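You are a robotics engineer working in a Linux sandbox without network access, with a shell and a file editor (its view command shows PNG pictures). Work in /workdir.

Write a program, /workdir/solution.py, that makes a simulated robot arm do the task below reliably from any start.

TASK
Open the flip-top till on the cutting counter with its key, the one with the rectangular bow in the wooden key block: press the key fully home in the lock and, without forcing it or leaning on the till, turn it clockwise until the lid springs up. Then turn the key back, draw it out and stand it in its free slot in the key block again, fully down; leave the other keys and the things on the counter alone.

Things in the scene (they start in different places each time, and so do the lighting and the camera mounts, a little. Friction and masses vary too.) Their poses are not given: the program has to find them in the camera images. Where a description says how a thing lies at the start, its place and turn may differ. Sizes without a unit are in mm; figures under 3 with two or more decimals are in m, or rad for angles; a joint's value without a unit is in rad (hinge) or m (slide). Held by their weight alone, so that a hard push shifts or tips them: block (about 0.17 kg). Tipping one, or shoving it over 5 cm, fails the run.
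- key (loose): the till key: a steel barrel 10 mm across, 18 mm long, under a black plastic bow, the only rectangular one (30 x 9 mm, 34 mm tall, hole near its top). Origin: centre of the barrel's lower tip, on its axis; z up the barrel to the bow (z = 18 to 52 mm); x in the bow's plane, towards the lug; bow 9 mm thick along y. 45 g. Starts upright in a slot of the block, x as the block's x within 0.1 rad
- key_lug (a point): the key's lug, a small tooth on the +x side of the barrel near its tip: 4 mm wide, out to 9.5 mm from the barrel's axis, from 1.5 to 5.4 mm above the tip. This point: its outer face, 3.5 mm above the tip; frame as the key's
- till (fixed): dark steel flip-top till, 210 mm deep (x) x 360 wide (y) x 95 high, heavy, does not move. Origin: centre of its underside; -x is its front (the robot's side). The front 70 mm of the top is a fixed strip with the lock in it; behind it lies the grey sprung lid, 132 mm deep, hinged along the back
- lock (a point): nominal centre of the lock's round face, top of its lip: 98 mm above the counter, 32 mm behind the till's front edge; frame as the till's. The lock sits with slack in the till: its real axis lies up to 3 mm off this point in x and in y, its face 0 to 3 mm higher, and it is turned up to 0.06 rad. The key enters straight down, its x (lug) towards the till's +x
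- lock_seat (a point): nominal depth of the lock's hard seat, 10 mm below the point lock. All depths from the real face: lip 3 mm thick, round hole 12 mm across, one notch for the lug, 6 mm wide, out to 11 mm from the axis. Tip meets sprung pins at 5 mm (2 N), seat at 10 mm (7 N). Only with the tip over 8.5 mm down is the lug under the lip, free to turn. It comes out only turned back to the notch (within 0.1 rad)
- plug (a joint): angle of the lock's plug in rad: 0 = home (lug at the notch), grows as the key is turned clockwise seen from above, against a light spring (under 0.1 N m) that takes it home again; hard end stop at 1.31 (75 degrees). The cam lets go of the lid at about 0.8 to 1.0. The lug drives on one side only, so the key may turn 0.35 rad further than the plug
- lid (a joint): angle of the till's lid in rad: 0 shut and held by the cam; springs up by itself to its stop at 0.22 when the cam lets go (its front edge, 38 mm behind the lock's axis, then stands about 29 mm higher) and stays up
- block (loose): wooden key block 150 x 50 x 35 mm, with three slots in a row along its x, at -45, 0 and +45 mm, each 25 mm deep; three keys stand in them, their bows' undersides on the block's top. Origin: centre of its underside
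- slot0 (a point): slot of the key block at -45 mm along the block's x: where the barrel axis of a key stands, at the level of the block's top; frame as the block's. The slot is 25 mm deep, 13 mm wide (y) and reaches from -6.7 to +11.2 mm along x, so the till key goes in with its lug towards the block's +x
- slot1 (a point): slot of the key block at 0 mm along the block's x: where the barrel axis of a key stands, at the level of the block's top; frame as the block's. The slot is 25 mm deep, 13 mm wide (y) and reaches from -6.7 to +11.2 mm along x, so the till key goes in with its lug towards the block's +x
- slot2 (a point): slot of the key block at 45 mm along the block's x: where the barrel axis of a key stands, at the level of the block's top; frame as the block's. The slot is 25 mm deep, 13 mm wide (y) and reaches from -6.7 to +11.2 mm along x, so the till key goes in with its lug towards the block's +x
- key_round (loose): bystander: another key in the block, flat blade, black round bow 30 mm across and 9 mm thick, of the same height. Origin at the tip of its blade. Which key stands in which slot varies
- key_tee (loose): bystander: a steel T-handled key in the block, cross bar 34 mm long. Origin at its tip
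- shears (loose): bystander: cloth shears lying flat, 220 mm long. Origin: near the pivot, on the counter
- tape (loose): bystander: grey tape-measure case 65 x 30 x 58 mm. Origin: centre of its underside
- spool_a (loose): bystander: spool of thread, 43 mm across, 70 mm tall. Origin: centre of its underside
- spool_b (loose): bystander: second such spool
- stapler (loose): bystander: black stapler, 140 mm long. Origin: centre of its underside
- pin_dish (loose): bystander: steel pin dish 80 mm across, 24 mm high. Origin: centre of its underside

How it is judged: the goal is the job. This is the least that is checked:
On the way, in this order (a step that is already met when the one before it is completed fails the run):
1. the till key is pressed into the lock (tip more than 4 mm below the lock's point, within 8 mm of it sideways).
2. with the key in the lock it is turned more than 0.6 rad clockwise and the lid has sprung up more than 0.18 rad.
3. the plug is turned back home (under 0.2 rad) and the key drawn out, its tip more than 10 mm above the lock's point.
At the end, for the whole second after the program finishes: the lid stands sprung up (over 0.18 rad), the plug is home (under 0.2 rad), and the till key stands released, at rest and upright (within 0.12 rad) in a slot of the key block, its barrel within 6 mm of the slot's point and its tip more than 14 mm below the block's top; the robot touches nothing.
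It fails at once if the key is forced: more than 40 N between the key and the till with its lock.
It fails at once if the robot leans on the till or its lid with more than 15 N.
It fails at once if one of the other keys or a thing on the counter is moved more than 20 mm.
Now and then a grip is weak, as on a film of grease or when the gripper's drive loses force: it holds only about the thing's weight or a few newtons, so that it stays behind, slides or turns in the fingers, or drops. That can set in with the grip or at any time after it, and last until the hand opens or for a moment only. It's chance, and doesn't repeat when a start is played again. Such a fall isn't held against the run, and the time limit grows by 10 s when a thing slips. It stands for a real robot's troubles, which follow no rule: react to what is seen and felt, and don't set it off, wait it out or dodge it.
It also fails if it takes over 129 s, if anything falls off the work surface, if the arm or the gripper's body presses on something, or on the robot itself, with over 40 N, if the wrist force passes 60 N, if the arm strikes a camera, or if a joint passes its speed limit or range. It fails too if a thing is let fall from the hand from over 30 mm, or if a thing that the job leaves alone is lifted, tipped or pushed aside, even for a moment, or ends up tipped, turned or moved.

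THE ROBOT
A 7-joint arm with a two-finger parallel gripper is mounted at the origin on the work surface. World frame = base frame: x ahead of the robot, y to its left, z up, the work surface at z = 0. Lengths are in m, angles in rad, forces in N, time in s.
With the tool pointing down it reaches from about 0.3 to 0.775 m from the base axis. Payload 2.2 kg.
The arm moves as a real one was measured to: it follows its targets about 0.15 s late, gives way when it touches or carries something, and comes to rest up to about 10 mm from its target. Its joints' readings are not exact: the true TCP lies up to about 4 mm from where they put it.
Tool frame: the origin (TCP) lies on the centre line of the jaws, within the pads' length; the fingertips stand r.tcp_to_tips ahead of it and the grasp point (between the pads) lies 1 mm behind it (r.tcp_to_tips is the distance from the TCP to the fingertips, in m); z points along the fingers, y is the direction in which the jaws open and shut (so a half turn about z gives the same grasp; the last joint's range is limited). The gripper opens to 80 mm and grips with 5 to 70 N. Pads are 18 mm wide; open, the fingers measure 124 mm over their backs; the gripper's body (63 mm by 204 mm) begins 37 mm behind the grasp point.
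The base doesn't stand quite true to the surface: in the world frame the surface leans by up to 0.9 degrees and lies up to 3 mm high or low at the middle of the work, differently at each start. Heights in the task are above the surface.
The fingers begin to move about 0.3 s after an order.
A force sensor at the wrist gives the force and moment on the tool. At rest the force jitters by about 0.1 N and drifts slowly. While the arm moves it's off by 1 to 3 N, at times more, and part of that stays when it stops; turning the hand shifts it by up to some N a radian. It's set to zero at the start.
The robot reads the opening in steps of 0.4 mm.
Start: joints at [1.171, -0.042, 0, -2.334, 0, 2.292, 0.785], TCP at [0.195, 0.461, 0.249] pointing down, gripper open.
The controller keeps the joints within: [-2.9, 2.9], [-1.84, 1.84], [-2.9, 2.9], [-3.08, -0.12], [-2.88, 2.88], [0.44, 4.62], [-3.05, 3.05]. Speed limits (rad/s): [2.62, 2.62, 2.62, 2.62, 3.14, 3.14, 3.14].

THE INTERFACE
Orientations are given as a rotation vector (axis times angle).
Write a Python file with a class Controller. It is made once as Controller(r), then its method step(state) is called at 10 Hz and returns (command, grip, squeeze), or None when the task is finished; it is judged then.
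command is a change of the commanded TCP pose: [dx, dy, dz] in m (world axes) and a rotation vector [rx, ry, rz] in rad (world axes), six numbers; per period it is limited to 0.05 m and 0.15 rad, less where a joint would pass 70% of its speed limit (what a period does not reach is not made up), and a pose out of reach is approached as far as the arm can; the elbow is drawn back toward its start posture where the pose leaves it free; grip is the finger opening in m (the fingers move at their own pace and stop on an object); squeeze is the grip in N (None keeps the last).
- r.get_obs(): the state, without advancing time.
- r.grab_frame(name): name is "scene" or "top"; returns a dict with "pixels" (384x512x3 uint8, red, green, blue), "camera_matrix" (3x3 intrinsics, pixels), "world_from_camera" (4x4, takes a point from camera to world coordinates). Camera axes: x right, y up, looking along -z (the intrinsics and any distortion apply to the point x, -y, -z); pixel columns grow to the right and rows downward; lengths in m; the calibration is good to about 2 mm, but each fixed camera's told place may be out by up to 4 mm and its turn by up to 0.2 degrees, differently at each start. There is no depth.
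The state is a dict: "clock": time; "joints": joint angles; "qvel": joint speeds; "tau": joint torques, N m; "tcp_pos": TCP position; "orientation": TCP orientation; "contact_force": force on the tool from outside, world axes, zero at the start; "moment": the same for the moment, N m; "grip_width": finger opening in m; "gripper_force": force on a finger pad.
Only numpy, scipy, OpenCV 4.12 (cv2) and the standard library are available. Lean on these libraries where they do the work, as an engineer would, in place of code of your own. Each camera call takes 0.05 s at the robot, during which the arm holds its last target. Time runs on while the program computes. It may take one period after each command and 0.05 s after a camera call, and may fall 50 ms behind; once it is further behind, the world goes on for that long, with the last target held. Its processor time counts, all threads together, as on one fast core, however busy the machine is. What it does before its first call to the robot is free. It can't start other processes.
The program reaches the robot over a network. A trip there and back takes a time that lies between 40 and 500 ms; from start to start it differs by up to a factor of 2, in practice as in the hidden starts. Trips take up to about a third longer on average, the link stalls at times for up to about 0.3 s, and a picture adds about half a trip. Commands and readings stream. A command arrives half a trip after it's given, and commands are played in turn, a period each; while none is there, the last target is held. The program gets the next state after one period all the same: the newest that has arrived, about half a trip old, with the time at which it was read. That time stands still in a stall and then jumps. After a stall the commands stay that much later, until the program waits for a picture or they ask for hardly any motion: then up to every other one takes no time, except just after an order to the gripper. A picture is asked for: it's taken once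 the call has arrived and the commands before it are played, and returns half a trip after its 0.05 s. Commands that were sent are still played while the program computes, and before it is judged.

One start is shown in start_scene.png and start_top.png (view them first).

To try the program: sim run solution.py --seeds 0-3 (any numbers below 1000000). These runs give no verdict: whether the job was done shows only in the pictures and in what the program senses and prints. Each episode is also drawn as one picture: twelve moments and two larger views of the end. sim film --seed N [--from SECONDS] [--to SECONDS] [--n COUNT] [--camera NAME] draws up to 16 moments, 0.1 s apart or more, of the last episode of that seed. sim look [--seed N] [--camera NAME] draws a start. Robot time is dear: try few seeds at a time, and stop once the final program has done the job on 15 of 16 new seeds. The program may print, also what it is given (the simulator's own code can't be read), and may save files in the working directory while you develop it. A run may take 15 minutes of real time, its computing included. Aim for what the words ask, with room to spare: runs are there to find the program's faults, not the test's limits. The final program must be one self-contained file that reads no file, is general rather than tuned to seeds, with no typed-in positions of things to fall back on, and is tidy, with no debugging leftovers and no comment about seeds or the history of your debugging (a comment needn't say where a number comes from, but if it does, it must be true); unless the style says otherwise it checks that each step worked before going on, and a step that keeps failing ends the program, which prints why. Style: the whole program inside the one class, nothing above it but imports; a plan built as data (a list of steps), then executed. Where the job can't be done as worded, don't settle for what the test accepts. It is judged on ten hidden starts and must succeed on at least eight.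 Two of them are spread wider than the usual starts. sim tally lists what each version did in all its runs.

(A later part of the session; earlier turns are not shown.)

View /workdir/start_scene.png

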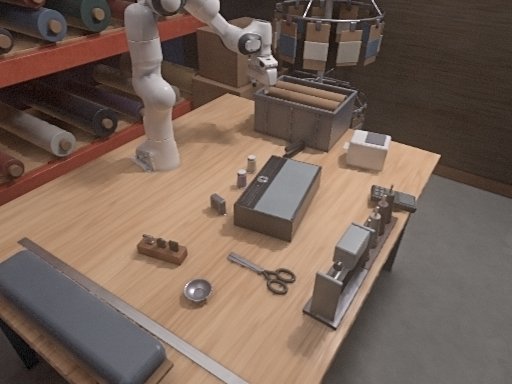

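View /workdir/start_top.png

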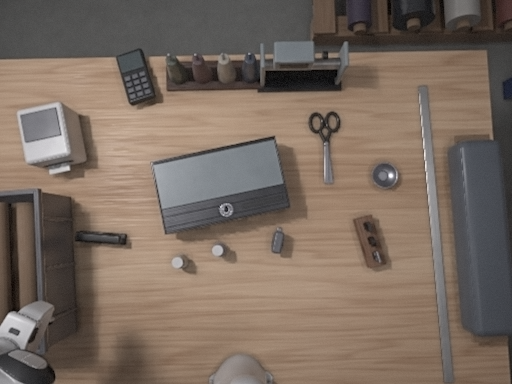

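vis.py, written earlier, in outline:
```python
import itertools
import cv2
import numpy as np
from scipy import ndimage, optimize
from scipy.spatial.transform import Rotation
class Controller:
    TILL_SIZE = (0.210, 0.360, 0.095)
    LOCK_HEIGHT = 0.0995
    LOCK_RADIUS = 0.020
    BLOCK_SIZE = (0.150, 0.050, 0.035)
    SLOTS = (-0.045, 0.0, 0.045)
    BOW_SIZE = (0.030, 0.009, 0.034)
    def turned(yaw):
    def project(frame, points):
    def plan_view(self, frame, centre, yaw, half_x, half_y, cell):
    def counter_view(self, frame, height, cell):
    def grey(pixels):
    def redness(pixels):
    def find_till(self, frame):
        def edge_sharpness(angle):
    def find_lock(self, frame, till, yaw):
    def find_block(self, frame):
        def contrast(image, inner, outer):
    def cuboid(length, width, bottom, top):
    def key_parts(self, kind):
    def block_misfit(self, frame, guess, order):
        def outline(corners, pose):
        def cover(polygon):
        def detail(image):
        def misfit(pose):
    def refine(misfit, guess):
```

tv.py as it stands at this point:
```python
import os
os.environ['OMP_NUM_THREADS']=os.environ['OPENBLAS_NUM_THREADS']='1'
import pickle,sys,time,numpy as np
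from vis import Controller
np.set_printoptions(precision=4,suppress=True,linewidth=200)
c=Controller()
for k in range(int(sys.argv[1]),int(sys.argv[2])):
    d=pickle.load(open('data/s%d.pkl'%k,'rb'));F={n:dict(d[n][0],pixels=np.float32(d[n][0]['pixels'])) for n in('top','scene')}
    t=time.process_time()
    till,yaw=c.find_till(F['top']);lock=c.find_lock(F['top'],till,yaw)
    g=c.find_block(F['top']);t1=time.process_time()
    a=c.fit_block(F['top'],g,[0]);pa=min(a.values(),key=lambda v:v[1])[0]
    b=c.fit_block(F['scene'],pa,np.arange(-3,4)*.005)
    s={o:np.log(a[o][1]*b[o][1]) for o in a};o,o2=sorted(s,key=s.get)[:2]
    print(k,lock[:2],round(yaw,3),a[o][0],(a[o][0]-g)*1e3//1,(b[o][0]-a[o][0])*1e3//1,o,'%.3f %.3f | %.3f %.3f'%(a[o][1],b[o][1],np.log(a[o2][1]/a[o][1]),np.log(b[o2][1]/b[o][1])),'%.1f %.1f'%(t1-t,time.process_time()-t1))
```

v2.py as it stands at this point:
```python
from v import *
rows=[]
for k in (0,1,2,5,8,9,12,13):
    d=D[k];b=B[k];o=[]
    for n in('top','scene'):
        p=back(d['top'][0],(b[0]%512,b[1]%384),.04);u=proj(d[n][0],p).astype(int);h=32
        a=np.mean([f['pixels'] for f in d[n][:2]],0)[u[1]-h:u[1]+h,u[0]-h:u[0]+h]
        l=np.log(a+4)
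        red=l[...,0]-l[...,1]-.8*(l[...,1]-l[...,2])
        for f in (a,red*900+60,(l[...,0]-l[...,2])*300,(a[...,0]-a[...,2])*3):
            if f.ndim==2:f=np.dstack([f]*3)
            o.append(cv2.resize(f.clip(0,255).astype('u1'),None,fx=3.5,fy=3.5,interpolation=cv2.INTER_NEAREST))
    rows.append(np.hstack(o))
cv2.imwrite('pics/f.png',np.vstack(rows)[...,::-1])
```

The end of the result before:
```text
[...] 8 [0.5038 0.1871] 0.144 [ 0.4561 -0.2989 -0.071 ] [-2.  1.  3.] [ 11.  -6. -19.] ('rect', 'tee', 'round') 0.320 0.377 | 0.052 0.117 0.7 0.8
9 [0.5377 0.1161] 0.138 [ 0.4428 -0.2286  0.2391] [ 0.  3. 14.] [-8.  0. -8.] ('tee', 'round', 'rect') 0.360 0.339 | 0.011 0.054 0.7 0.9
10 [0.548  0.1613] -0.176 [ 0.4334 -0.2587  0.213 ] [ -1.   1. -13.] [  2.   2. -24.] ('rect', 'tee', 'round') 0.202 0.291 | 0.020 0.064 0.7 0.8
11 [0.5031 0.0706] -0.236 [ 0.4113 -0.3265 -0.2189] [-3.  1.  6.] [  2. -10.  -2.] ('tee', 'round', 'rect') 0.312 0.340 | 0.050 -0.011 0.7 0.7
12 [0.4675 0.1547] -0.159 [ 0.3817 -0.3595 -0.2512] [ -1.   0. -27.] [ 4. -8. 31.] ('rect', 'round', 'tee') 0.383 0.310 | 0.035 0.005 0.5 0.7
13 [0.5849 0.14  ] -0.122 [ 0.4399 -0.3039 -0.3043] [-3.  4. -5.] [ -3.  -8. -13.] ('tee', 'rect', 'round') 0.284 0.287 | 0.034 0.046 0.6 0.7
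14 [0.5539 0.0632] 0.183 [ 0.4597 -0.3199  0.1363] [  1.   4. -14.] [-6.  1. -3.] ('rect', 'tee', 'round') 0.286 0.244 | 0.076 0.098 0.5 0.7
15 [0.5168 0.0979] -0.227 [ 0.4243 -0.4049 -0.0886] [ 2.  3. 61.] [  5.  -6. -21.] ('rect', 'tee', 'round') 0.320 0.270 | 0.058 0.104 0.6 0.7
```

```bash
cd /workdir; cat > tv2.py <<'E'
import os
os.environ['OMP_NUM_THREADS']=os.environ['OPENBLAS_NUM_THREADS']='1'
import pickle,sys,time,numpy as np,cv2
from vis import Controller
c=Controller();S={};rows=[]
for k in range(16):
    d=pickle.load(open('data/s%d.pkl'%k,'rb'));F={n:dict(d[n][0],pixels=np.float32(d[n][0]['pixels'])) for n in('top','scene')}
    g=c.find_block(F['top'])
    a=c.fit_block(F['top'],g,[0]);pa=min(a.values(),key=lambda v:v[1])[0]
    b=c.fit_block(F['scene'],pa,np.arange(-3,4)*.005)
    o=min(a,key=lambda o:a[o][1]*b[o][1])
    p=b[o][0];f=F['scene']
    z,x=np.mgrid[.085:.015:-.0004,-.08:.08:.0004]
    P=np.dstack([x,0*x-.0045,z])@c.turned(p[2]).T+[*p[:2],0]
    v=cv2.remap(c.grey(f['pixels']),np.float32(c.project(f,P)),None,cv2.INTER_CUBIC)
    for s,kind in zip(c.SLOTS,o):
        i=int(round((s+.08)/.0004));S.setdefault(kind,[]).append(v[:,i-75:i+75].copy())
    cv2.putText(v,'%d '%k+' '.join(o),(5,170),0,.6,255);rows.append(v)
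m=np.hstack([np.mean(S[k],0) for k in S]);m=cv2.resize(m,None,fx=3.5,fy=3.5)*1.3
for zz in(0,34): m[int((50-zz)/.4*3.5)]=255
for j in range(3):
  for xx in(-15,15): m[:,int((j*150+75+xx/.4)*3.5)]=255
A=np.vstack([np.hstack(rows[4*i:4*i+4]) for i in range(4)])
cv2.imwrite('pics/f.png',np.vstack([A,np.pad(m,((0,0),(0,A.shape[1]-m.shape[1])))]).clip(0,255).astype('u1'))
E
python3 tv2.py
```

View /workdir/pics/f.png

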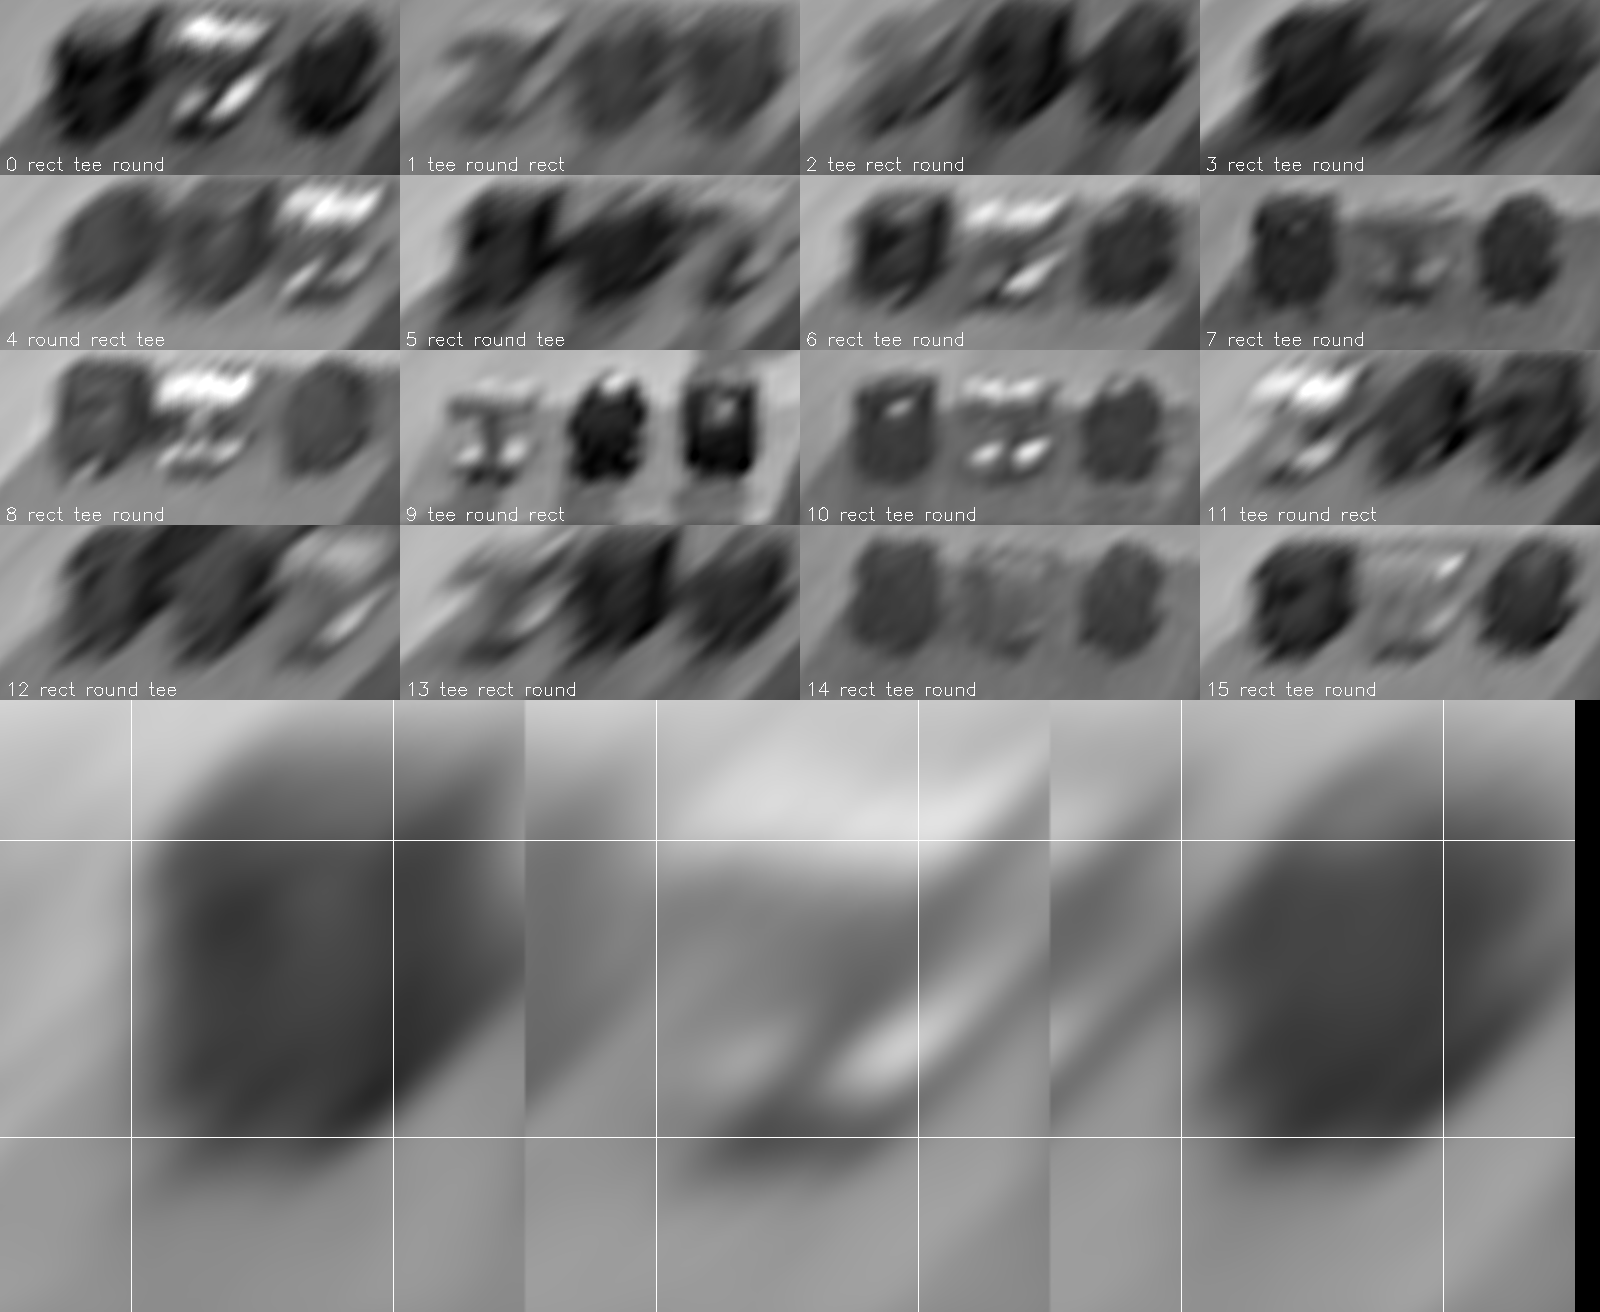

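```bash
cd /workdir; mkdir -p logs; cat > e1_tail.py <<'E'

    def __init__(s,r):
        s.r=r;s.g=None;s.log=[];s.grip=.04;s.sq=40;s.tag=''
    def step(s,st):
        s.st=st
        if s.g is None:
            s.g=s.run();s.p=st['tcp_pos'].copy();s.R=Rotation.from_rotvec(st['orientation']);s.p0=s.p.copy();s.R0=s.R
        try: next(s.g)
        except StopIteration:
            import pickle;pickle.dump(s.log,open('/workdir/logs/e1.pkl','wb'));return None
        c=np.r_[s.p-s.p0,(s.R*s.R0.inv()).as_rotvec()];s.p0=s.p.copy();s.R0=s.R
        s.log.append(dict(st,p=s.p.copy(),R=s.R.as_rotvec(),tag=s.tag))
        return c,s.grip,s.sq
    def down(s,y): return Rotation.from_euler('xz',[np.pi,y])
    def mv(s,p,R,T,w=10,tag='',lin=False):
        s.tag=tag;a=s.p.copy();Ra=s.R;rv=(R*Ra.inv()).as_rotvec();n=int(T*10)
        for i in range(1,n+1):
            u=i/n
            if not lin:u=u*u*(3-2*u)
            s.p=a+(p-a)*u;s.R=Rotation.from_rotvec(rv*u)*Ra;yield
        for i in range(w):yield
    def run(s):
        F={}
        for n in('top','scene'):
            F[n]=s.r.grab_frame(n);F[n]['pixels']=np.float32(F[n]['pixels'])
        till,yaw=s.find_till(F['top']);lock=s.find_lock(F['top'],till,yaw)
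        a=s.fit_block(F['top'],s.find_block(F['top']),[0]);pa=min(a.values(),key=lambda v:v[1])[0]
        b=s.fit_block(F['scene'],pa,np.arange(-3,4)*.005)
        o=min(a,key=lambda o:a[o][1]*b[o][1]);P=a[o][0]
        key=np.r_[P[:2],.057]+s.turned(P[2])[:,0]*s.SLOTS[o.index('rect')];R=s.down(P[2]);Z=np.array([0,0,1.])
        print(key,lock,yaw)
        yield
        yield from s.mv(np.array([.45,.1,.28]),s.down(.3),2,0,'go')
        yield from s.mv(key+.04*Z,R,2.5,12,'go2')
        for i in range(2):
            yield from s.mv(s.p+key+.04*Z-s.st['tcp_pos'],R*Rotation.from_rotvec(s.st['orientation']).inv()*s.R,.3,9,'fix')
        yield from s.mv(s.p-.04*Z,s.R,1.5,8,'down')
        s.grip=0
        yield from s.mv(s.p,s.R,1.5,2,'close')
        yield from s.mv(s.p+.12*Z,s.R,2,6,'lift')
        R=s.down(yaw);g=lock+.055*Z
        yield from s.mv(g,R,2.5,12,'tolock')
        yield from s.mv(s.p+g-s.st['tcp_pos'],R*Rotation.from_rotvec(s.st['orientation']).inv()*s.R,.3,9,'fix')
        for d in([1,0,0],[-1,0,0],[0,1,0],[0,-1,0]):
            yield from s.mv(s.p+.012*np.array(d),s.R,2,6,'free',1)
        yield from s.mv(s.p+s.turned(yaw)@[0,-.037,0],s.R,1,8,'side')
        f0=s.st['contact_force'].copy();s.tag='touch'
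        for i in range(90):
            if s.st['contact_force'][2]-f0[2]>5:break
            s.p=s.p-.0005*Z;yield
        yield from s.mv(s.p,s.R,1,0,'hold')
        yield from s.mv(s.p+s.turned(yaw)@[0,.005,0],s.R,1,5,'drag',1)
        s.tag='up'
        for i in range(30):
            if s.st['contact_force'][2]-f0[2]<1:break
            s.p=s.p+.0003*Z;yield
        s.tag='lat'
        for i in range(50):
            if s.st['contact_force'][1]-f0[1]<-5:break
            s.p=s.p+s.turned(yaw)@[0,.0005,0];yield
        yield from s.mv(s.p,s.R,1,0,'hold')
E
cat vis.py e1_tail.py > e1.py; sim run e1.py --seeds 0; cat > pl.py <<'E'
import pickle,sys,numpy as np
from scipy.spatial.transform import Rotation as Ro
L=pickle.load(open(sys.argv[1],'rb'));a,b,n=float(sys.argv[2]),float(sys.argv[3]),int(sys.argv[4])
f=lambda v,s='%.1f':' '.join(s%x for x in v)
for l in L[::n]:
    if a<=l['clock']<=b: print('%.1f'%l['clock'],l['tag'],'|',f(l['tcp_pos']*1e3),'|e',f((l['p']-l['tcp_pos'])*1e3),'|r',f((Ro.from_rotvec(l['R'])*Ro.from_rotvec(l['orientation']).inv()).as_rotvec()*1e3,'%.0f'),'|F',f(l['contact_force']),'|M',f(l['moment']*1e3,'%.0f'),'|%.1f %.0f'%(l['grip_width']*1e3,l['gripper_force']))
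E
python3 pl.py logs/e1.pkl 5 100 2
```

```text
seed 0: ran (48.86 s, 0.62 s of it while the program computed)
  peaks (forces smoothed over 0.04 s; joint_speed as a share of its limit): {'wrist_N': 7.73, 'joint_speed': 0.23}
  printed:
    [ 0.4471894  -0.39267488  0.057     ] [0.50678726 0.09924046 0.0995    ] -0.08473849091360908
seed 0 drawn, picture: /workdir/pics/film_17_0.png
1 run
5.0 go2 | 442.9 -75.9 218.4 |e 5.2 -171.2 -67.3 |r 5 -19 -153 |F 1.5 -2.5 -0.9 |M -24 -130 -14 |40.1 0
5.2 go2 | 438.6 -134.2 196.2 |e 9.1 -164.3 -64.2 |r 3 -13 -146 |F 1.7 -4.3 0.8 |M -22 -83 -24 |40.1 0
5.4 go2 | 437.3 -186.2 178.4 |e 10.2 -155.2 -62.4 |r 1 -7 -136 |F 1.5 -1.5 -0.3 |M -41 -93 -19 |40.1 0
5.7 go2 | 436.6 -246.6 157.0 |e 10.7 -126.5 -52.7 |r 3 -7 -108 |F 0.8 -1.8 1.1 |M -42 -112 -19 |40.1 0
5.8 go2 | 436.0 -297.5 138.2 |e 11.2 -92.9 -40.3 |r 7 -12 -77 |F 2.2 -3.0 -0.4 |M -56 -96 -25 |40.1 0
6.0 go2 | 436.8 -332.8 123.9 |e 10.4 -59.9 -26.9 |r 11 -15 -47 |F 1.8 -1.9 0.7 |M -58 -106 -24 |40.1 0
6.2 go2 | 438.2 -369.4 108.4 |e 9.0 -23.3 -11.4 |r 16 -15 -13 |F 0.8 -2.7 0.2 |M -78 -100 -25 |40.1 0
6.5 go2 | 440.7 -387.1 100.1 |e 6.5 -5.6 -3.1 |r 17 -11 4 |F 1.7 -2.3 -0.4 |M -83 -103 -26 |40.1 0
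6.6 go2 | 443.1 -389.2 98.3 |e 4.1 -3.5 -1.3 |r 11 -5 7 |F 1.7 -2.5 -0.2 |M -52 -100 -24 |40.1 0
6.8 go2 | 445.5 -388.0 97.3 |e 1.7 -4.7 -0.3 |r 2 3 7 |F 2.3 -2.2 0.3 |M -39 -97 -26 |40.1 0
7.0 go2 | 445.5 -388.5 96.4 |e 1.7 -4.1 0.6 |r -1 4 0 |F 1.8 -2.0 0.2 |M -43 -82 -19 |40.1 0
7.2 fix | 445.7 -388.8 95.8 |e 1.9 -4.8 1.5 |r -4 4 -6 |F 1.8 -1.9 0.1 |M -46 -81 -20 |40.1 0
7.5 fix | 446.1 -389.0 95.1 |e 2.6 -7.5 3.2 |r -7 5 -12 |F 1.7 -1.8 0.1 |M -53 -97 -21 |40.1 0
7.7 fix | 446.2 -389.2 94.5 |e 2.4 -7.3 3.7 |r -8 3 -12 |F 1.8 -2.2 0.1 |M -54 -94 -30 |40.1 0
7.8 fix | 446.8 -390.4 94.9 |e 1.9 -6.1 3.3 |r -6 3 -10 |F 2.1 -1.8 0.1 |M -34 -86 -30 |40.1 0
8.1 fix | 447.8 -393.2 96.5 |e 0.8 -3.3 1.7 |r -2 5 -7 |F 1.9 -1.8 -0.2 |M -54 -92 -30 |40.1 0
8.2 fix | 448.0 -393.2 96.2 |e 0.7 -3.3 2.1 |r -2 4 -7 |F 2.0 -1.9 0.3 |M -47 -90 -26 |40.1 0
8.4 fix | 448.1 -393.2 95.8 |e 0.3 -3.2 2.8 |r -3 3 -7 |F 1.8 -1.9 0.4 |M -40 -87 -25 |40.1 0
8.6 fix | 448.2 -393.4 95.6 |e -0.4 -2.6 3.9 |r -3 3 -8 |F 1.9 -2.3 -0.0 |M -50 -92 -27 |40.1 0
8.8 fix | 448.3 -393.4 95.4 |e -0.5 -2.5 4.1 |r -4 3 -8 |F 1.7 -2.1 0.0 |M -47 -90 -25 |40.1 0
9.0 fix | 448.3 -393.5 95.2 |e -0.5 -2.4 4.3 |r -4 2 -7 |F 1.8 -2.1 0.2 |M -52 -99 -30 |40.1 0
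9.2 fix | 448.2 -393.7 95.1 |e -0.4 -2.3 4.3 |r -4 2 -7 |F 1.7 -2.1 0.2 |M -52 -95 -23 |40.1 0
9.4 fix | 448.2 -393.7 95.3 |e -0.5 -2.3 4.2 |r -4 2 -6 |F 1.9 -2.1 0.2 |M -56 -93 -31 |40.1 0
9.6 down | 448.2 -393.7 95.3 |e -0.5 -2.3 3.7 |r -4 2 -6 |F 2.1 -2.3 0.0 |M -52 -97 -21 |40.1 0
9.8 down | 448.2 -393.6 95.3 |e -0.5 -2.4 0.0 |r -5 2 -6 |F 2.0 -2.0 0.3 |M -47 -93 -27 |40.1 0
10.0 down | 448.2 -393.6 95.3 |e -0.5 -2.4 -6.2 |r -5 2 -6 |F 2.0 -2.1 -0.1 |M -55 -90 -28 |40.1 0
10.2 down | 448.2 -393.5 95.2 |e -0.5 -2.4 -13.7 |r -5 2 -6 |F 1.5 -2.1 0.4 |M -54 -88 -35 |40.1 0
10.4 down | 448.2 -393.4 95.0 |e -0.5 -2.6 -21.5 |r -6 2 -6 |F 1.9 -2.0 -0.3 |M -55 -90 -16 |40.1 0
10.7 down | 446.4 -391.7 91.9 |e 1.3 -4.3 -25.5 |r -11 -2 -6 |F 2.3 -2.5 0.8 |M -59 -88 -32 |40.1 0
10.8 down | 444.7 -390.2 85.0 |e 3.1 -5.7 -23.6 |r -17 -9 -6 |F 1.5 -2.5 -0.2 |M -58 -101 -28 |40.1 0
11.0 down | 444.0 -389.7 76.6 |e 3.8 -6.2 -17.2 |r -17 -10 -6 |F 2.1 -2.7 0.3 |M -61 -110 -23 |40.1 0
11.2 down | 443.5 -389.4 69.1 |e 4.2 -6.6 -9.7 |r -16 -10 -6 |F 1.9 -1.9 0.1 |M -65 -109 -22 |40.1 0
11.4 down | 443.2 -389.2 64.3 |e 4.5 -6.8 -4.9 |r -16 -10 -6 |F 1.7 -2.3 -0.6 |M -68 -108 -25 |40.1 0
11.7 down | 443.2 -389.1 62.6 |e 4.5 -6.8 -3.2 |r -15 -9 -6 |F 1.9 -1.8 0.2 |M -64 -109 -23 |40.1 0
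11.8 down | 443.4 -389.3 62.8 |e 4.3 -6.6 -3.3 |r -15 -9 -6 |F 1.8 -2.2 0.2 |M -65 -114 -26 |40.1 0
12.0 close | 443.4 -389.3 62.8 |e 4.3 -6.6 -3.3 |r -15 -9 -6 |F 2.0 -2.3 -0.2 |M -61 -111 -26 |40.1 0
12.2 close | 443.4 -389.3 62.7 |e 4.3 -6.6 -3.3 |r -15 -9 -6 |F 2.0 -2.0 -0.2 |M -61 -113 -27 |40.1 0
12.4 close | 443.4 -389.3 62.7 |e 4.3 -6.6 -3.3 |r -15 -9 -6 |F 1.8 -1.9 0.0 |M -65 -115 -22 |40.1 0
12.6 close | 443.4 -389.4 62.7 |e 4.3 -6.6 -3.3 |r -15 -9 -6 |F 2.0 -2.0 0.2 |M -59 -116 -29 |37.8 0
12.8 close | 443.4 -389.4 62.7 |e 4.3 -6.6 -3.3 |r -15 -9 -6 |F 1.8 -2.1 0.1 |M -62 -108 -35 |18.5 0
13.1 close | 443.5 -389.8 62.9 |e 4.3 -6.1 -3.4 |r -14 -9 -6 |F 1.9 -2.3 0.2 |M -90 -107 -21 |8.7 40
13.2 close | 443.5 -389.7 62.9 |e 4.2 -6.2 -3.4 |r -14 -9 -6 |F 1.8 -2.2 0.7 |M -74 -84 -22 |8.7 40
13.4 close | 443.5 -389.8 62.8 |e 4.2 -6.2 -3.4 |r -14 -9 -6 |F 1.5 -2.0 0.7 |M -53 -54 -25 |8.7 40
13.6 lift | 443.6 -389.7 62.8 |e 4.2 -6.2 -2.5 |r -14 -9 -6 |F 1.7 -2.1 0.7 |M -41 -30 -27 |8.7 40
13.8 lift | 443.6 -389.8 62.8 |e 4.2 -6.2 3.9 |r -14 -9 -6 |F 1.7 -2.0 0.8 |M -31 -52 -21 |8.7 40
14.0 lift | 443.6 -389.8 62.8 |e 4.2 -6.2 15.3 |r -14 -9 -6 |F 1.5 -1.9 0.9 |M -38 -50 -24 |8.7 40
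14.2 lift | 443.8 -389.9 63.0 |e 3.9 -6.1 30.2 |r -14 -8 -6 |F 1.8 -2.1 -0.3 |M -52 -97 -30 |8.7 40
14.4 lift | 446.3 -391.8 65.3 |e 1.5 -4.1 45.2 |r -9 -4 -6 |F 1.7 -1.9 -0.8 |M -52 -101 -21 |9.1 3
14.6 lift | 448.7 -393.6 69.4 |e -1.0 -2.4 59.0 |r -4 3 -6 |F 1.7 -1.4 -1.7 |M 47 78 -21 |8.7 40
14.8 lift | 452.3 -397.1 87.1 |e -4.5 1.2 58.5 |r 7 16 -6 |F 0.9 -1.9 -1.2 |M -40 -78 -20 |8.7 40
15.1 lift | 453.6 -397.8 107.4 |e -5.9 1.8 53.3 |r 7 18 -7 |F 1.4 -2.7 0.4 |M -35 -63 -25 |8.7 40
15.2 lift | 453.7 -397.8 122.4 |e -6.0 1.9 49.7 |r 6 18 -7 |F 2.2 -2.0 -0.8 |M -36 -67 -24 |8.7 40
15.4 lift | 453.5 -397.6 137.7 |e -5.8 1.6 40.9 |r 5 19 -7 |F 2.3 -3.1 0.1 |M -29 -66 -22 |8.7 40
15.6 lift | 453.0 -396.9 155.3 |e -5.3 1.0 24.1 |r 4 19 -7 |F 3.3 -2.3 0.4 |M -32 -72 -27 |8.7 40
15.8 lift | 452.3 -396.2 167.9 |e -4.5 0.2 11.5 |r 3 19 -7 |F 2.4 -1.6 -0.0 |M -41 -58 -26 |8.7 40
16.1 lift | 451.7 -395.7 174.6 |e -4.0 -0.3 4.9 |r 2 19 -7 |F 1.8 -2.4 -0.1 |M -36 -66 -29 |8.7 40
16.2 tolock | 451.5 -395.5 175.2 |e -3.4 1.8 4.2 |r 2 18 -7 |F 2.0 -2.1 -0.5 |M -42 -70 -24 |8.7 40
16.4 tolock | 451.4 -395.4 175.1 |e -1.3 19.2 3.3 |r 2 18 -4 |F 1.6 -2.2 -0.4 |M -35 -65 -30 |8.7 40
16.6 tolock | 451.4 -395.4 175.1 |e 2.5 51.0 1.7 |r 2 18 2 |F 1.8 -2.1 -0.3 |M -33 -64 -29 |8.7 40
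16.9 tolock | 452.9 -392.9 174.8 |e 6.2 91.7 -0.1 |r -0 17 9 |F 2.2 -3.1 0.2 |M -106 -69 -25 |8.7 40
17.1 tolock | 456.4 -376.6 172.0 |e 8.8 127.0 0.1 |r -11 11 14 |F 2.4 -3.8 0.1 |M -128 -82 -29 |8.7 40
17.2 tolock | 460.7 -343.7 170.6 |e 11.3 151.0 -1.4 |r -25 -2 17 |F 2.1 -3.3 0.2 |M -131 -94 -33 |8.7 40
17.4 tolock | 465.1 -303.6 169.7 |e 14.0 170.1 -3.5 |r -33 -15 19 |F 1.1 -2.2 -2.2 |M -125 -114 -20 |8.7 40
17.7 tolock | 472.2 -239.4 166.4 |e 13.8 164.4 -3.1 |r -33 -22 17 |F 1.1 0.1 -0.0 |M -113 -122 -27 |8.7 40
17.8 tolock | 476.7 -195.6 164.3 |e 15.9 175.2 -3.8 |r -31 -24 18 |F 1.8 -3.0 -0.1 |M -99 -133 -29 |8.7 40
18.0 tolock | 483.2 -125.5 161.6 |e 15.0 152.9 -3.5 |r -27 -25 13 |F 0.9 -2.1 -0.1 |M -72 -137 -29 |8.7 40
18.2 tolock | 488.5 -64.6 159.3 |e 14.2 129.8 -3.1 |r -23 -25 9 |F -0.1 -3.3 -1.5 |M -58 -137 -28 |8.7 40
18.4 tolock | 491.2 -30.3 158.5 |e 14.5 120.5 -3.6 |r -20 -25 8 |F 3.1 -0.9 1.4 |M -40 -141 -28 |8.7 40
18.6 tolock | 492.7 34.6 159.6 |e 14.1 64.6 -5.1 |r -12 -19 -1 |F 1.1 -0.8 -1.9 |M -20 -103 -24 |8.7 40
18.8 tolock | 493.7 63.2 160.1 |e 13.1 36.1 -5.6 |r -8 -14 -4 |F 1.4 0.1 -0.1 |M -46 -95 -22 |8.7 40
19.0 tolock | 496.8 84.4 158.7 |e 10.0 14.8 -4.2 |r -8 -13 -6 |F 1.4 -2.8 -0.7 |M -13 -104 -18 |8.7 40
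19.2 tolock | 499.7 101.1 156.4 |e 7.1 -1.9 -1.9 |r -10 -13 -8 |F 1.3 -1.1 -0.3 |M 28 -106 -22 |8.7 40
19.4 tolock | 500.7 99.2 156.2 |e 6.1 0.1 -1.7 |r -8 -13 -4 |F 1.9 -2.1 -0.4 |M -69 -116 -23 |8.7 40
19.6 tolock | 500.9 98.7 156.0 |e 5.9 0.5 -1.5 |r -5 -12 -4 |F 1.9 -1.6 -0.3 |M -36 -106 -26 |8.7 40
19.8 tolock | 500.9 98.7 155.8 |e 5.9 0.5 -1.3 |r -3 -12 -5 |F 1.9 -1.7 -0.5 |M -32 -102 -17 |8.7 40
20.0 fix | 501.1 98.4 155.7 |e 10.0 1.4 -2.1 |r -2 -20 -8 |F 1.7 -1.8 -0.1 |M -27 -108 -20 |8.7 40
20.2 fix | 501.2 98.2 155.6 |e 11.4 1.7 -2.4 |r -1 -23 -10 |F 1.7 -1.8 -0.1 |M -32 -102 -19 |8.7 40
20.4 fix | 501.3 98.0 155.5 |e 11.2 1.9 -2.3 |r 1 -23 -10 |F 2.0 -1.9 -0.3 |M -34 -94 -23 |8.7 40
20.6 fix | 503.5 98.2 156.3 |e 9.1 1.8 -3.1 |r 3 -19 -10 |F 2.0 -2.0 -0.3 |M -35 -106 -23 |8.7 40
20.8 fix | 505.6 98.4 155.5 |e 6.9 1.5 -2.3 |r 3 -16 -10 |F 2.0 -2.0 -0.2 |M -26 -106 -27 |8.7 40
21.0 fix | 506.0 98.3 155.0 |e 6.6 1.6 -1.7 |r 5 -16 -10 |F 1.8 -1.8 -0.3 |M -22 -89 -22 |8.7 40
21.2 free | 506.1 98.2 155.0 |e 7.7 1.7 -1.8 |r 6 -16 -10 |F 2.2 -2.0 -0.1 |M -17 -96 -24 |8.7 40
21.4 free | 506.2 98.1 155.0 |e 8.8 1.9 -1.7 |r 8 -16 -11 |F 1.7 -1.7 -0.0 |M -10 -91 -19 |8.7 40
21.6 free | 506.2 98.0 154.9 |e 9.9 2.0 -1.7 |r 9 -15 -11 |F 1.8 -1.3 -0.3 |M -15 -82 -21 |8.7 40
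21.9 free | 507.1 97.8 155.4 |e 10.2 2.2 -2.2 |r 10 -14 -11 |F 2.1 -2.0 -0.1 |M -8 -88 -21 |8.7 40
22.0 free | 508.3 97.7 155.5 |e 10.3 2.3 -2.3 |r 11 -12 -10 |F 1.7 -1.8 -0.1 |M -8 -83 -20 |8.7 40
22.1 free | 509.0 97.7 155.4 |e 10.8 2.3 -2.2 |r 11 -12 -10 |F 1.6 -1.6 -0.6 |M -7 -84 -21 |8.7 40
22.4 free | 511.0 97.6 155.3 |e 10.0 2.4 -2.1 |r 12 -10 -10 |F 1.8 -1.6 -0.3 |M -10 -86 -21 |8.7 40
22.6 free | 512.0 97.6 155.2 |e 10.2 2.3 -2.0 |r 13 -10 -10 |F 1.6 -2.0 -0.2 |M -8 -78 -23 |8.7 40
22.8 free | 512.9 97.6 155.2 |e 10.4 2.4 -2.0 |r 13 -9 -9 |F 2.0 -1.1 -0.7 |M -9 -84 -26 |8.7 40
23.0 free | 514.2 97.6 155.2 |e 10.4 2.3 -2.0 |r 13 -8 -8 |F 1.6 -1.6 -0.0 |M -10 -79 -32 |8.7 40
23.2 free | 515.6 97.7 155.2 |e 9.0 2.2 -1.9 |r 12 -7 -7 |F 1.7 -1.8 -0.1 |M -11 -72 -23 |8.7 40
23.4 free | 516.8 97.8 155.1 |e 7.7 2.2 -1.9 |r 12 -6 -6 |F 2.0 -1.8 -0.1 |M -16 -74 -20 |8.7 40
23.6 free | 518.1 97.8 155.1 |e 6.4 2.1 -1.9 |r 12 -5 -4 |F 2.1 -2.0 -0.4 |M -18 -73 -19 |8.7 40
23.8 free | 519.0 97.9 155.0 |e 4.4 2.1 -1.8 |r 12 -5 -4 |F 1.8 -1.8 -0.3 |M -12 -74 -20 |8.7 40
24.0 free | 519.1 97.9 154.9 |e 3.1 2.0 -1.6 |r 12 -5 -3 |F 1.5 -2.0 -0.1 |M -6 -74 -21 |8.7 40
24.1 free | 519.1 98.0 154.9 |e 1.9 2.0 -1.6 |r 12 -5 -3 |F 1.7 -1.9 -0.5 |M -21 -74 -24 |8.7 40
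24.4 free | 519.1 98.0 154.9 |e 0.7 1.9 -1.6 |r 12 -5 -2 |F 1.8 -1.9 -0.3 |M -16 -78 -25 |8.7 40
24.6 free | 519.0 98.2 154.8 |e -0.5 1.7 -1.6 |r 12 -5 -2 |F 2.0 -1.9 -0.3 |M -16 -75 -27 |8.7 40
24.8 free | 518.9 98.5 154.8 |e -1.6 1.4 -1.6 |r 12 -5 -2 |F 2.1 -1.7 -0.1 |M -16 -69 -24 |8.7 40
25.0 free | 518.8 98.7 154.7 |e -2.7 1.2 -1.5 |r 12 -5 -2 |F 1.9 -2.1 -0.4 |M -6 -82 -17 |8.7 40
25.2 free | 518.3 98.8 154.3 |e -3.3 1.2 -1.1 |r 12 -6 -2 |F 1.7 -2.1 -0.4 |M -16 -74 -23 |8.7 40
25.4 free | 517.2 98.9 153.5 |e -3.4 1.1 -0.2 |r 13 -8 -2 |F 1.9 -1.7 -0.3 |M -11 -86 -21 |8.7 40
25.6 free | 516.3 99.0 152.8 |e -3.8 1.0 0.4 |r 13 -10 -2 |F 1.8 -2.1 -0.2 |M -11 -85 -23 |8.7 40
25.8 free | 515.8 99.0 152.3 |e -3.2 0.9 0.9 |r 13 -11 -2 |F 2.1 -1.6 0.4 |M -22 -127 -21 |8.7 40
26.1 free | 515.7 99.1 152.3 |e -3.1 0.9 1.0 |r 13 -11 -2 |F 2.3 -2.0 1.3 |M -54 -189 -28 |8.7 40
26.2 free | 515.6 99.1 152.2 |e -3.0 0.8 1.0 |r 14 -12 -2 |F 2.7 -2.1 2.0 |M -83 -250 -24 |8.7 40
26.4 free | 515.5 99.1 152.2 |e -3.0 2.0 1.1 |r 14 -12 -2 |F 2.7 -2.1 2.2 |M -83 -267 -19 |8.7 40
26.6 free | 515.6 99.1 152.2 |e -3.0 3.2 1.0 |r 14 -12 -2 |F 2.8 -2.5 2.4 |M -87 -268 -21 |8.7 40
26.9 free | 515.5 99.4 152.2 |e -2.9 4.2 1.1 |r 14 -12 -2 |F 2.0 -2.5 2.6 |M -183 -198 -21 |8.7 40
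26.9 free | 515.5 99.5 152.2 |e -2.9 5.2 1.0 |r 14 -11 -2 |F 2.2 -2.6 2.6 |M -198 -183 -24 |8.7 40
27.2 free | 515.1 101.4 152.2 |e -2.5 4.5 1.0 |r 14 -12 -5 |F 2.2 -2.3 2.3 |M -170 -191 -22 |8.7 40
27.4 free | 515.0 101.8 152.2 |e -2.5 5.4 1.0 |r 14 -12 -6 |F 2.3 -2.6 2.7 |M -202 -197 -25 |8.7 40
27.6 free | 514.8 102.9 152.2 |e -2.2 5.4 1.0 |r 14 -12 -8 |F 2.2 -2.6 2.7 |M -181 -190 -23 |8.7 40
27.8 free | 514.6 104.1 152.2 |e -2.0 5.5 1.0 |r 13 -12 -9 |F 1.8 -2.2 2.6 |M -191 -194 -20 |8.7 40
28.0 free | 514.4 105.2 152.2 |e -1.8 5.6 1.0 |r 13 -12 -11 |F 2.4 -2.6 3.0 |M -191 -200 -26 |8.7 40
28.2 free | 514.1 106.2 152.2 |e -1.6 5.7 1.0 |r 13 -12 -13 |F 1.9 -2.1 2.4 |M -183 -189 -20 |8.7 40
28.4 free | 513.9 107.5 152.2 |e -1.3 4.5 1.0 |r 12 -12 -15 |F 1.7 -2.2 2.5 |M -142 -181 -22 |8.7 40
28.4 free | 513.9 107.5 152.2 |e -1.3 4.5 1.0 |r 12 -12 -15 |F 1.7 -2.2 2.5 |M -142 -181 -22 |8.7 40
28.9 free | 513.2 110.5 152.2 |e -0.6 1.5 1.1 |r 11 -12 -18 |F 2.1 -2.1 0.3 |M -42 -110 -16 |8.7 40
29.0 free | 513.1 110.8 152.1 |e -0.5 -0.1 1.1 |r 11 -12 -18 |F 2.0 -1.7 0.2 |M -24 -111 -18 |8.7 40
29.2 free | 513.1 110.8 152.1 |e -0.5 -1.3 1.1 |r 11 -12 -18 |F 1.9 -1.9 0.3 |M -18 -113 -18 |8.7 40
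29.4 free | 513.1 110.7 152.1 |e -0.6 -2.3 1.1 |r 11 -12 -17 |F 1.8 -1.6 0.3 |M 28 -97 -16 |8.7 40
29.6 free | 513.3 110.0 152.1 |e -0.7 -2.8 1.1 |r 11 -12 -16 |F 1.5 -1.4 0.7 |M 31 -90 -22 |8.7 40
29.8 free | 513.5 108.9 152.1 |e -0.9 -3.0 1.1 |r 12 -12 -13 |F 1.9 -1.4 1.4 |M 115 -91 -15 |8.7 40
30.0 free | 513.6 108.3 152.1 |e -1.1 -3.5 1.1 |r 12 -12 -12 |F 1.7 -0.8 2.2 |M 155 -76 -15 |8.7 40
30.1 free | 513.7 107.8 152.1 |e -1.2 -4.2 1.1 |r 12 -12 -11 |F 1.6 -1.4 3.0 |M 119 -116 -23 |8.7 40
30.5 free | 514.1 106.0 152.2 |e -1.6 -3.7 1.0 |r 12 -12 -8 |F 2.0 -1.3 2.8 |M 121 -111 -29 |8.7 40
30.6 free | 514.2 105.8 152.2 |e -1.6 -4.6 1.0 |r 12 -12 -7 |F 2.1 -1.0 2.6 |M 137 -114 -27 |8.7 40
30.9 free | 514.4 104.8 152.2 |e -1.8 -4.8 1.0 |r 13 -12 -5 |F 2.2 -0.8 2.8 |M 142 -112 -22 |8.7 40
31.0 free | 514.6 103.8 152.2 |e -2.0 -3.8 1.0 |r 13 -12 -3 |F 1.9 -1.2 2.5 |M 146 -112 -12 |8.7 40
31.2 free | 514.8 102.7 152.2 |e -2.2 -2.8 1.0 |r 13 -12 -2 |F 2.3 -1.1 2.0 |M 148 -114 -26 |8.7 40
31.4 free | 515.0 101.7 152.2 |e -2.4 -1.8 1.0 |r 14 -12 0 |F 2.0 -1.3 2.8 |M 145 -118 -18 |8.7 40
31.6 side | 515.1 101.4 152.2 |e -2.8 -5.2 1.0 |r 14 -12 1 |F 2.0 -1.4 2.5 |M 141 -113 -17 |8.7 40
31.8 side | 515.1 101.4 152.2 |e -3.6 -14.4 1.0 |r 14 -12 1 |F 2.1 -1.2 2.7 |M 138 -117 -17 |8.7 40
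32.0 side | 515.1 101.2 152.2 |e -4.6 -25.1 1.0 |r 14 -12 1 |F 1.9 -1.0 2.7 |M 177 -117 -17 |8.7 40
32.2 side | 515.1 98.1 152.2 |e -5.3 -31.2 1.1 |r 15 -12 6 |F 2.5 -0.9 2.0 |M 165 -163 -15 |8.7 40
32.5 side | 514.5 91.0 152.1 |e -5.1 -27.9 1.1 |r 17 -13 8 |F 1.9 -0.8 2.8 |M 196 -164 -17 |8.7 40
32.6 side | 513.0 80.8 151.1 |e -3.5 -17.7 2.1 |r 19 -18 9 |F 1.9 -2.1 0.3 |M -6 -100 -27 |8.7 40
32.8 side | 510.9 68.9 148.3 |e -1.5 -5.8 4.9 |r 20 -24 9 |F 1.9 -2.4 -0.4 |M -24 -100 -18 |8.7 40
33.0 side | 510.6 64.2 149.0 |e -1.1 -1.2 4.2 |r 19 -23 8 |F 2.0 -2.1 -0.5 |M -18 -111 -24 |8.7 40
33.2 side | 510.2 64.0 149.3 |e -0.8 -0.9 4.0 |r 19 -23 8 |F 2.1 -1.7 0.1 |M 1 -110 -14 |8.7 40
33.4 touch | 510.2 64.0 149.2 |e -0.8 -0.9 3.0 |r 19 -23 8 |F 2.1 -1.6 -0.1 |M 1 -115 -21 |8.7 40
33.6 touch | 510.2 64.0 149.2 |e -0.8 -0.9 2.0 |r 19 -23 8 |F 2.0 -1.7 -0.1 |M -1 -108 -24 |8.7 40
33.8 touch | 510.2 64.0 149.2 |e -0.8 -0.9 1.0 |r 19 -23 8 |F 2.1 -1.7 -0.4 |M 6 -111 -14 |8.7 40
34.0 touch | 509.9 63.9 148.9 |e -0.5 -0.9 0.4 |r 19 -23 8 |F 2.2 -2.0 0.0 |M -0 -110 -24 |8.7 40
34.2 touch | 509.5 63.9 148.5 |e -0.1 -0.8 -0.2 |r 19 -23 8 |F 2.0 -1.8 -0.4 |M -1 -110 -20 |8.7 40
34.4 touch | 509.2 63.8 148.0 |e 0.2 -0.7 -0.8 |r 19 -22 8 |F 1.7 -1.9 -0.2 |M -2 -113 -28 |8.7 40
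34.6 touch | 508.7 63.6 147.4 |e 0.7 -0.5 -1.2 |r 19 -22 8 |F 2.0 -2.0 -0.3 |M 0 -122 -20 |8.7 40
34.9 touch | 508.4 63.5 146.9 |e 1.1 -0.4 -1.7 |r 19 -21 8 |F 2.1 -1.6 -0.3 |M -1 -114 -21 |8.7 40
35.0 touch | 508.3 63.5 146.8 |e 1.1 -0.4 -2.6 |r 18 -21 8 |F 1.7 -1.9 0.6 |M -4 -40 -22 |8.7 40
35.2 touch | 508.3 63.5 146.8 |e 1.1 -0.4 -3.5 |r 18 -20 8 |F 1.3 -1.7 1.8 |M -7 21 -30 |8.7 40
35.4 touch | 508.3 63.5 146.7 |e 1.1 -0.4 -4.5 |r 18 -20 8 |F 1.3 -1.9 3.3 |M -6 111 -30 |8.7 40
35.6 touch | 508.4 63.5 146.6 |e 1.1 -0.4 -5.4 |r 18 -19 8 |F 1.0 -2.0 4.5 |M -15 192 -27 |8.7 40
35.8 hold | 508.4 63.5 146.6 |e 1.0 -0.4 -5.4 |r 18 -19 8 |F 0.5 -1.8 5.5 |M -28 268 -29 |8.7 40
36.0 hold | 508.4 63.5 146.6 |e 1.0 -0.4 -5.3 |r 18 -18 8 |F -0.0 -2.1 6.4 |M -29 337 -23 |8.7 40
36.2 hold | 508.5 63.4 146.5 |e 1.0 -0.3 -5.3 |r 18 -18 8 |F -0.1 -2.2 7.5 |M -19 393 -31 |8.7 40
36.5 hold | 508.5 63.4 146.5 |e 1.0 -0.3 -5.3 |r 18 -17 8 |F -0.0 -2.0 7.6 |M -26 404 -29 |8.7 40
36.6 hold | 508.5 63.4 146.5 |e 1.0 -0.4 -5.3 |r 18 -17 8 |F -0.1 -2.0 7.8 |M -23 408 -26 |8.7 40
36.8 drag | 508.5 63.4 146.5 |e 1.0 0.7 -5.3 |r 18 -17 8 |F 0.1 -1.9 7.4 |M 9 369 -30 |8.7 40
37.0 drag | 508.5 63.4 146.5 |e 1.1 1.7 -5.3 |r 18 -17 8 |F 0.0 -1.7 7.6 |M -4 376 -35 |8.7 40
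37.2 drag | 508.5 63.4 146.5 |e 1.2 2.6 -5.3 |r 18 -17 8 |F 0.1 -2.3 7.4 |M -72 362 -32 |8.7 40
37.5 drag | 508.5 63.6 146.5 |e 1.3 3.5 -5.3 |r 18 -17 8 |F 0.1 -2.8 7.1 |M -291 339 -38 |8.7 40
37.6 drag | 508.6 63.9 146.5 |e 1.2 4.2 -5.3 |r 18 -16 7 |F 0.8 -3.5 5.6 |M -335 116 -28 |8.7 40
37.8 drag | 508.8 64.5 146.6 |e 1.0 3.5 -5.3 |r 17 -14 6 |F 1.7 -3.1 5.0 |M -347 -53 -29 |8.7 40
38.0 drag | 508.8 65.4 146.6 |e 1.0 2.6 -5.4 |r 17 -13 5 |F 1.8 -2.8 4.0 |M -302 -109 -25 |8.7 40
38.2 up | 508.8 66.2 146.6 |e 1.1 1.8 -5.0 |r 16 -13 3 |F 1.9 -3.1 4.1 |M -278 -128 -30 |8.7 40
38.4 up | 508.8 66.3 146.6 |e 1.1 1.8 -4.5 |r 16 -13 3 |F 1.9 -3.2 4.1 |M -278 -125 -33 |8.7 40
38.6 up | 508.8 66.3 146.6 |e 1.0 1.8 -3.9 |r 16 -13 3 |F 2.1 -2.9 3.9 |M -280 -129 -27 |8.7 40
38.8 up | 508.8 66.3 146.6 |e 1.1 1.8 -3.3 |r 16 -13 3 |F 2.1 -3.1 4.1 |M -280 -130 -25 |8.7 40
39.0 up | 508.8 66.3 146.6 |e 1.0 1.8 -2.7 |r 16 -13 3 |F 2.1 -2.8 3.7 |M -276 -123 -24 |8.7 40
39.2 up | 508.8 66.3 146.6 |e 1.0 1.8 -2.1 |r 16 -13 3 |F 2.2 -3.0 4.2 |M -281 -130 -30 |8.7 40
39.4 up | 508.8 66.3 146.6 |e 1.0 1.8 -1.5 |r 16 -13 3 |F 2.1 -3.1 4.0 |M -276 -122 -32 |8.7 40
39.6 up | 508.8 66.3 146.6 |e 1.0 1.8 -0.9 |r 16 -13 3 |F 2.1 -2.9 3.9 |M -282 -113 -29 |8.7 40
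39.8 up | 508.8 66.3 146.6 |e 1.0 1.8 -0.3 |r 16 -13 3 |F 2.1 -3.1 3.8 |M -280 -126 -30 |8.7 40
40.0 up | 508.8 66.3 146.6 |e 1.0 1.8 0.3 |r 16 -13 3 |F 2.0 -2.8 3.8 |M -284 -117 -27 |8.7 40
40.2 up | 508.8 66.3 146.6 |e 1.0 1.8 0.9 |r 16 -13 3 |F 2.0 -3.1 3.8 |M -283 -122 -34 |8.7 40
40.5 up | 508.8 66.3 146.6 |e 1.0 1.8 1.5 |r 16 -13 3 |F 1.8 -2.9 3.7 |M -283 -99 -35 |8.7 40
40.6 up | 508.8 66.3 146.6 |e 1.0 1.8 2.1 |r 16 -13 3 |F 2.0 -2.8 3.1 |M -236 -100 -29 |8.7 40
40.8 up | 508.8 66.4 146.6 |e 1.0 1.7 2.7 |r 16 -13 3 |F 2.0 -2.6 2.7 |M -215 -117 -32 |8.7 40
41.0 up | 508.8 66.5 146.7 |e 1.0 1.5 3.3 |r 16 -13 3 |F 2.2 -2.7 2.2 |M -175 -125 -28 |8.7 40
41.2 lat | 508.8 66.7 146.7 |e 1.1 1.9 3.5 |r 16 -13 3 |F 1.9 -2.6 1.9 |M -160 -132 -21 |8.7 40
41.5 lat | 508.8 66.8 146.7 |e 1.2 2.7 3.5 |r 16 -13 2 |F 2.1 -2.5 1.5 |M -112 -115 -23 |8.7 40
41.6 lat | 508.8 67.0 146.8 |e 1.2 3.6 3.5 |r 16 -13 2 |F 1.9 -2.2 1.0 |M -82 -117 -19 |8.7 40
41.8 lat | 508.8 67.4 146.8 |e 1.4 4.1 3.5 |r 16 -13 1 |F 1.7 -2.2 0.7 |M -83 -112 -22 |8.7 40
42.0 lat | 508.7 68.2 146.8 |e 1.5 4.3 3.4 |r 16 -13 -0 |F 2.3 -2.0 0.2 |M -66 -103 -29 |8.7 40
42.2 lat | 508.6 69.3 146.8 |e 1.7 4.3 3.4 |r 15 -13 -2 |F 2.4 -2.2 0.4 |M -54 -103 -22 |8.7 40
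42.4 lat | 508.5 70.0 146.9 |e 1.9 4.5 3.4 |r 15 -12 -4 |F 2.0 -2.1 0.2 |M -45 -96 -21 |8.7 40
42.6 lat | 508.4 70.9 146.9 |e 2.1 4.6 3.4 |r 15 -12 -5 |F 1.9 -2.3 -0.0 |M -35 -96 -19 |8.7 40
42.8 lat | 508.3 71.8 146.9 |e 2.2 4.8 3.3 |r 14 -12 -7 |F 2.3 -2.0 -0.2 |M -22 -89 -26 |8.7 40
43.0 lat | 508.3 72.6 147.0 |e 2.4 4.9 3.3 |r 14 -12 -8 |F 1.7 -1.7 -0.1 |M -19 -86 -27 |8.7 40
43.2 lat | 508.3 73.4 147.0 |e 2.5 5.1 3.2 |r 14 -12 -10 |F 1.8 -1.9 0.1 |M -13 -88 -27 |8.7 40
43.4 lat | 508.3 74.0 147.1 |e 2.5 5.5 3.1 |r 13 -12 -11 |F 1.9 -1.4 -0.5 |M -12 -80 -26 |8.7 40
43.6 lat | 508.4 75.0 147.3 |e 2.5 5.5 3.0 |r 13 -12 -13 |F 1.7 -1.7 -0.2 |M -12 -88 -21 |8.7 40
43.9 lat | 508.4 75.9 147.4 |e 2.6 5.6 2.8 |r 13 -11 -14 |F 1.8 -1.8 -0.4 |M -10 -90 -19 |8.7 40
44.0 lat | 508.5 76.7 147.6 |e 2.6 5.8 2.7 |r 12 -11 -16 |F 1.8 -2.3 -0.3 |M -17 -82 -21 |8.7 40
44.2 lat | 508.5 77.5 147.7 |e 2.7 6.0 2.6 |r 12 -11 -16 |F 2.2 -1.9 -0.3 |M -13 -83 -15 |8.7 40
44.4 lat | 508.5 78.0 147.8 |e 2.7 6.5 2.5 |r 12 -10 -16 |F 1.5 -1.9 -0.5 |M -16 -81 -22 |8.7 40
44.6 lat | 508.6 79.1 147.9 |e 2.8 6.4 2.3 |r 12 -10 -16 |F 1.9 -2.4 -0.4 |M -20 -84 -23 |8.7 40
44.8 lat | 508.6 80.0 148.0 |e 2.8 6.5 2.2 |r 11 -10 -16 |F 1.6 -1.6 -0.5 |M -19 -80 -15 |8.7 40
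45.0 lat | 508.6 81.1 148.2 |e 2.9 6.4 2.1 |r 11 -9 -16 |F 2.0 -2.2 -0.2 |M -15 -86 -24 |8.7 40
45.2 lat | 508.6 81.9 148.3 |e 3.0 6.6 1.9 |r 11 -9 -16 |F 1.9 -2.2 -0.1 |M -20 -88 -24 |8.7 40
45.4 lat | 508.6 82.3 148.4 |e 3.0 7.2 1.9 |r 11 -9 -15 |F 1.8 -2.9 -0.6 |M -224 -82 -27 |8.7 40
45.6 lat | 508.6 82.4 148.4 |e 3.1 8.1 1.9 |r 11 -9 -15 |F 1.7 -3.5 -0.5 |M -358 -84 -31 |8.7 40
45.8 lat | 508.6 82.6 148.4 |e 3.2 8.9 1.9 |r 11 -9 -14 |F 2.1 -4.5 -0.7 |M -611 -83 -25 |8.7 40
46.0 lat | 508.6 82.7 148.4 |e 3.3 9.8 1.9 |r 11 -9 -13 |F 2.1 -5.0 -0.5 |M -792 -86 -26 |8.7 40
46.2 hold | 508.6 82.9 148.4 |e 3.3 10.1 1.8 |r 11 -9 -13 |F 2.0 -5.7 -0.8 |M -1013 -91 -26 |8.7 40
46.4 hold | 508.6 83.0 148.4 |e 3.3 10.0 1.8 |r 11 -9 -12 |F 1.9 -6.2 -0.9 |M -1196 -85 -32 |8.7 40
46.6 hold | 508.6 83.1 148.4 |e 3.4 9.8 1.8 |r 11 -8 -11 |F 1.9 -7.6 -0.7 |M -1403 -92 -32 |8.7 40
46.8 hold | 508.6 83.2 148.5 |e 3.4 9.8 1.8 |r 11 -8 -11 |F 1.8 -7.4 -0.8 |M -1486 -91 -33 |8.7 40
47.0 hold | 508.6 83.2 148.4 |e 3.4 9.8 1.8 |r 11 -8 -11 |F 2.0 -7.5 -0.7 |M -1487 -89 -29 |8.7 40
```

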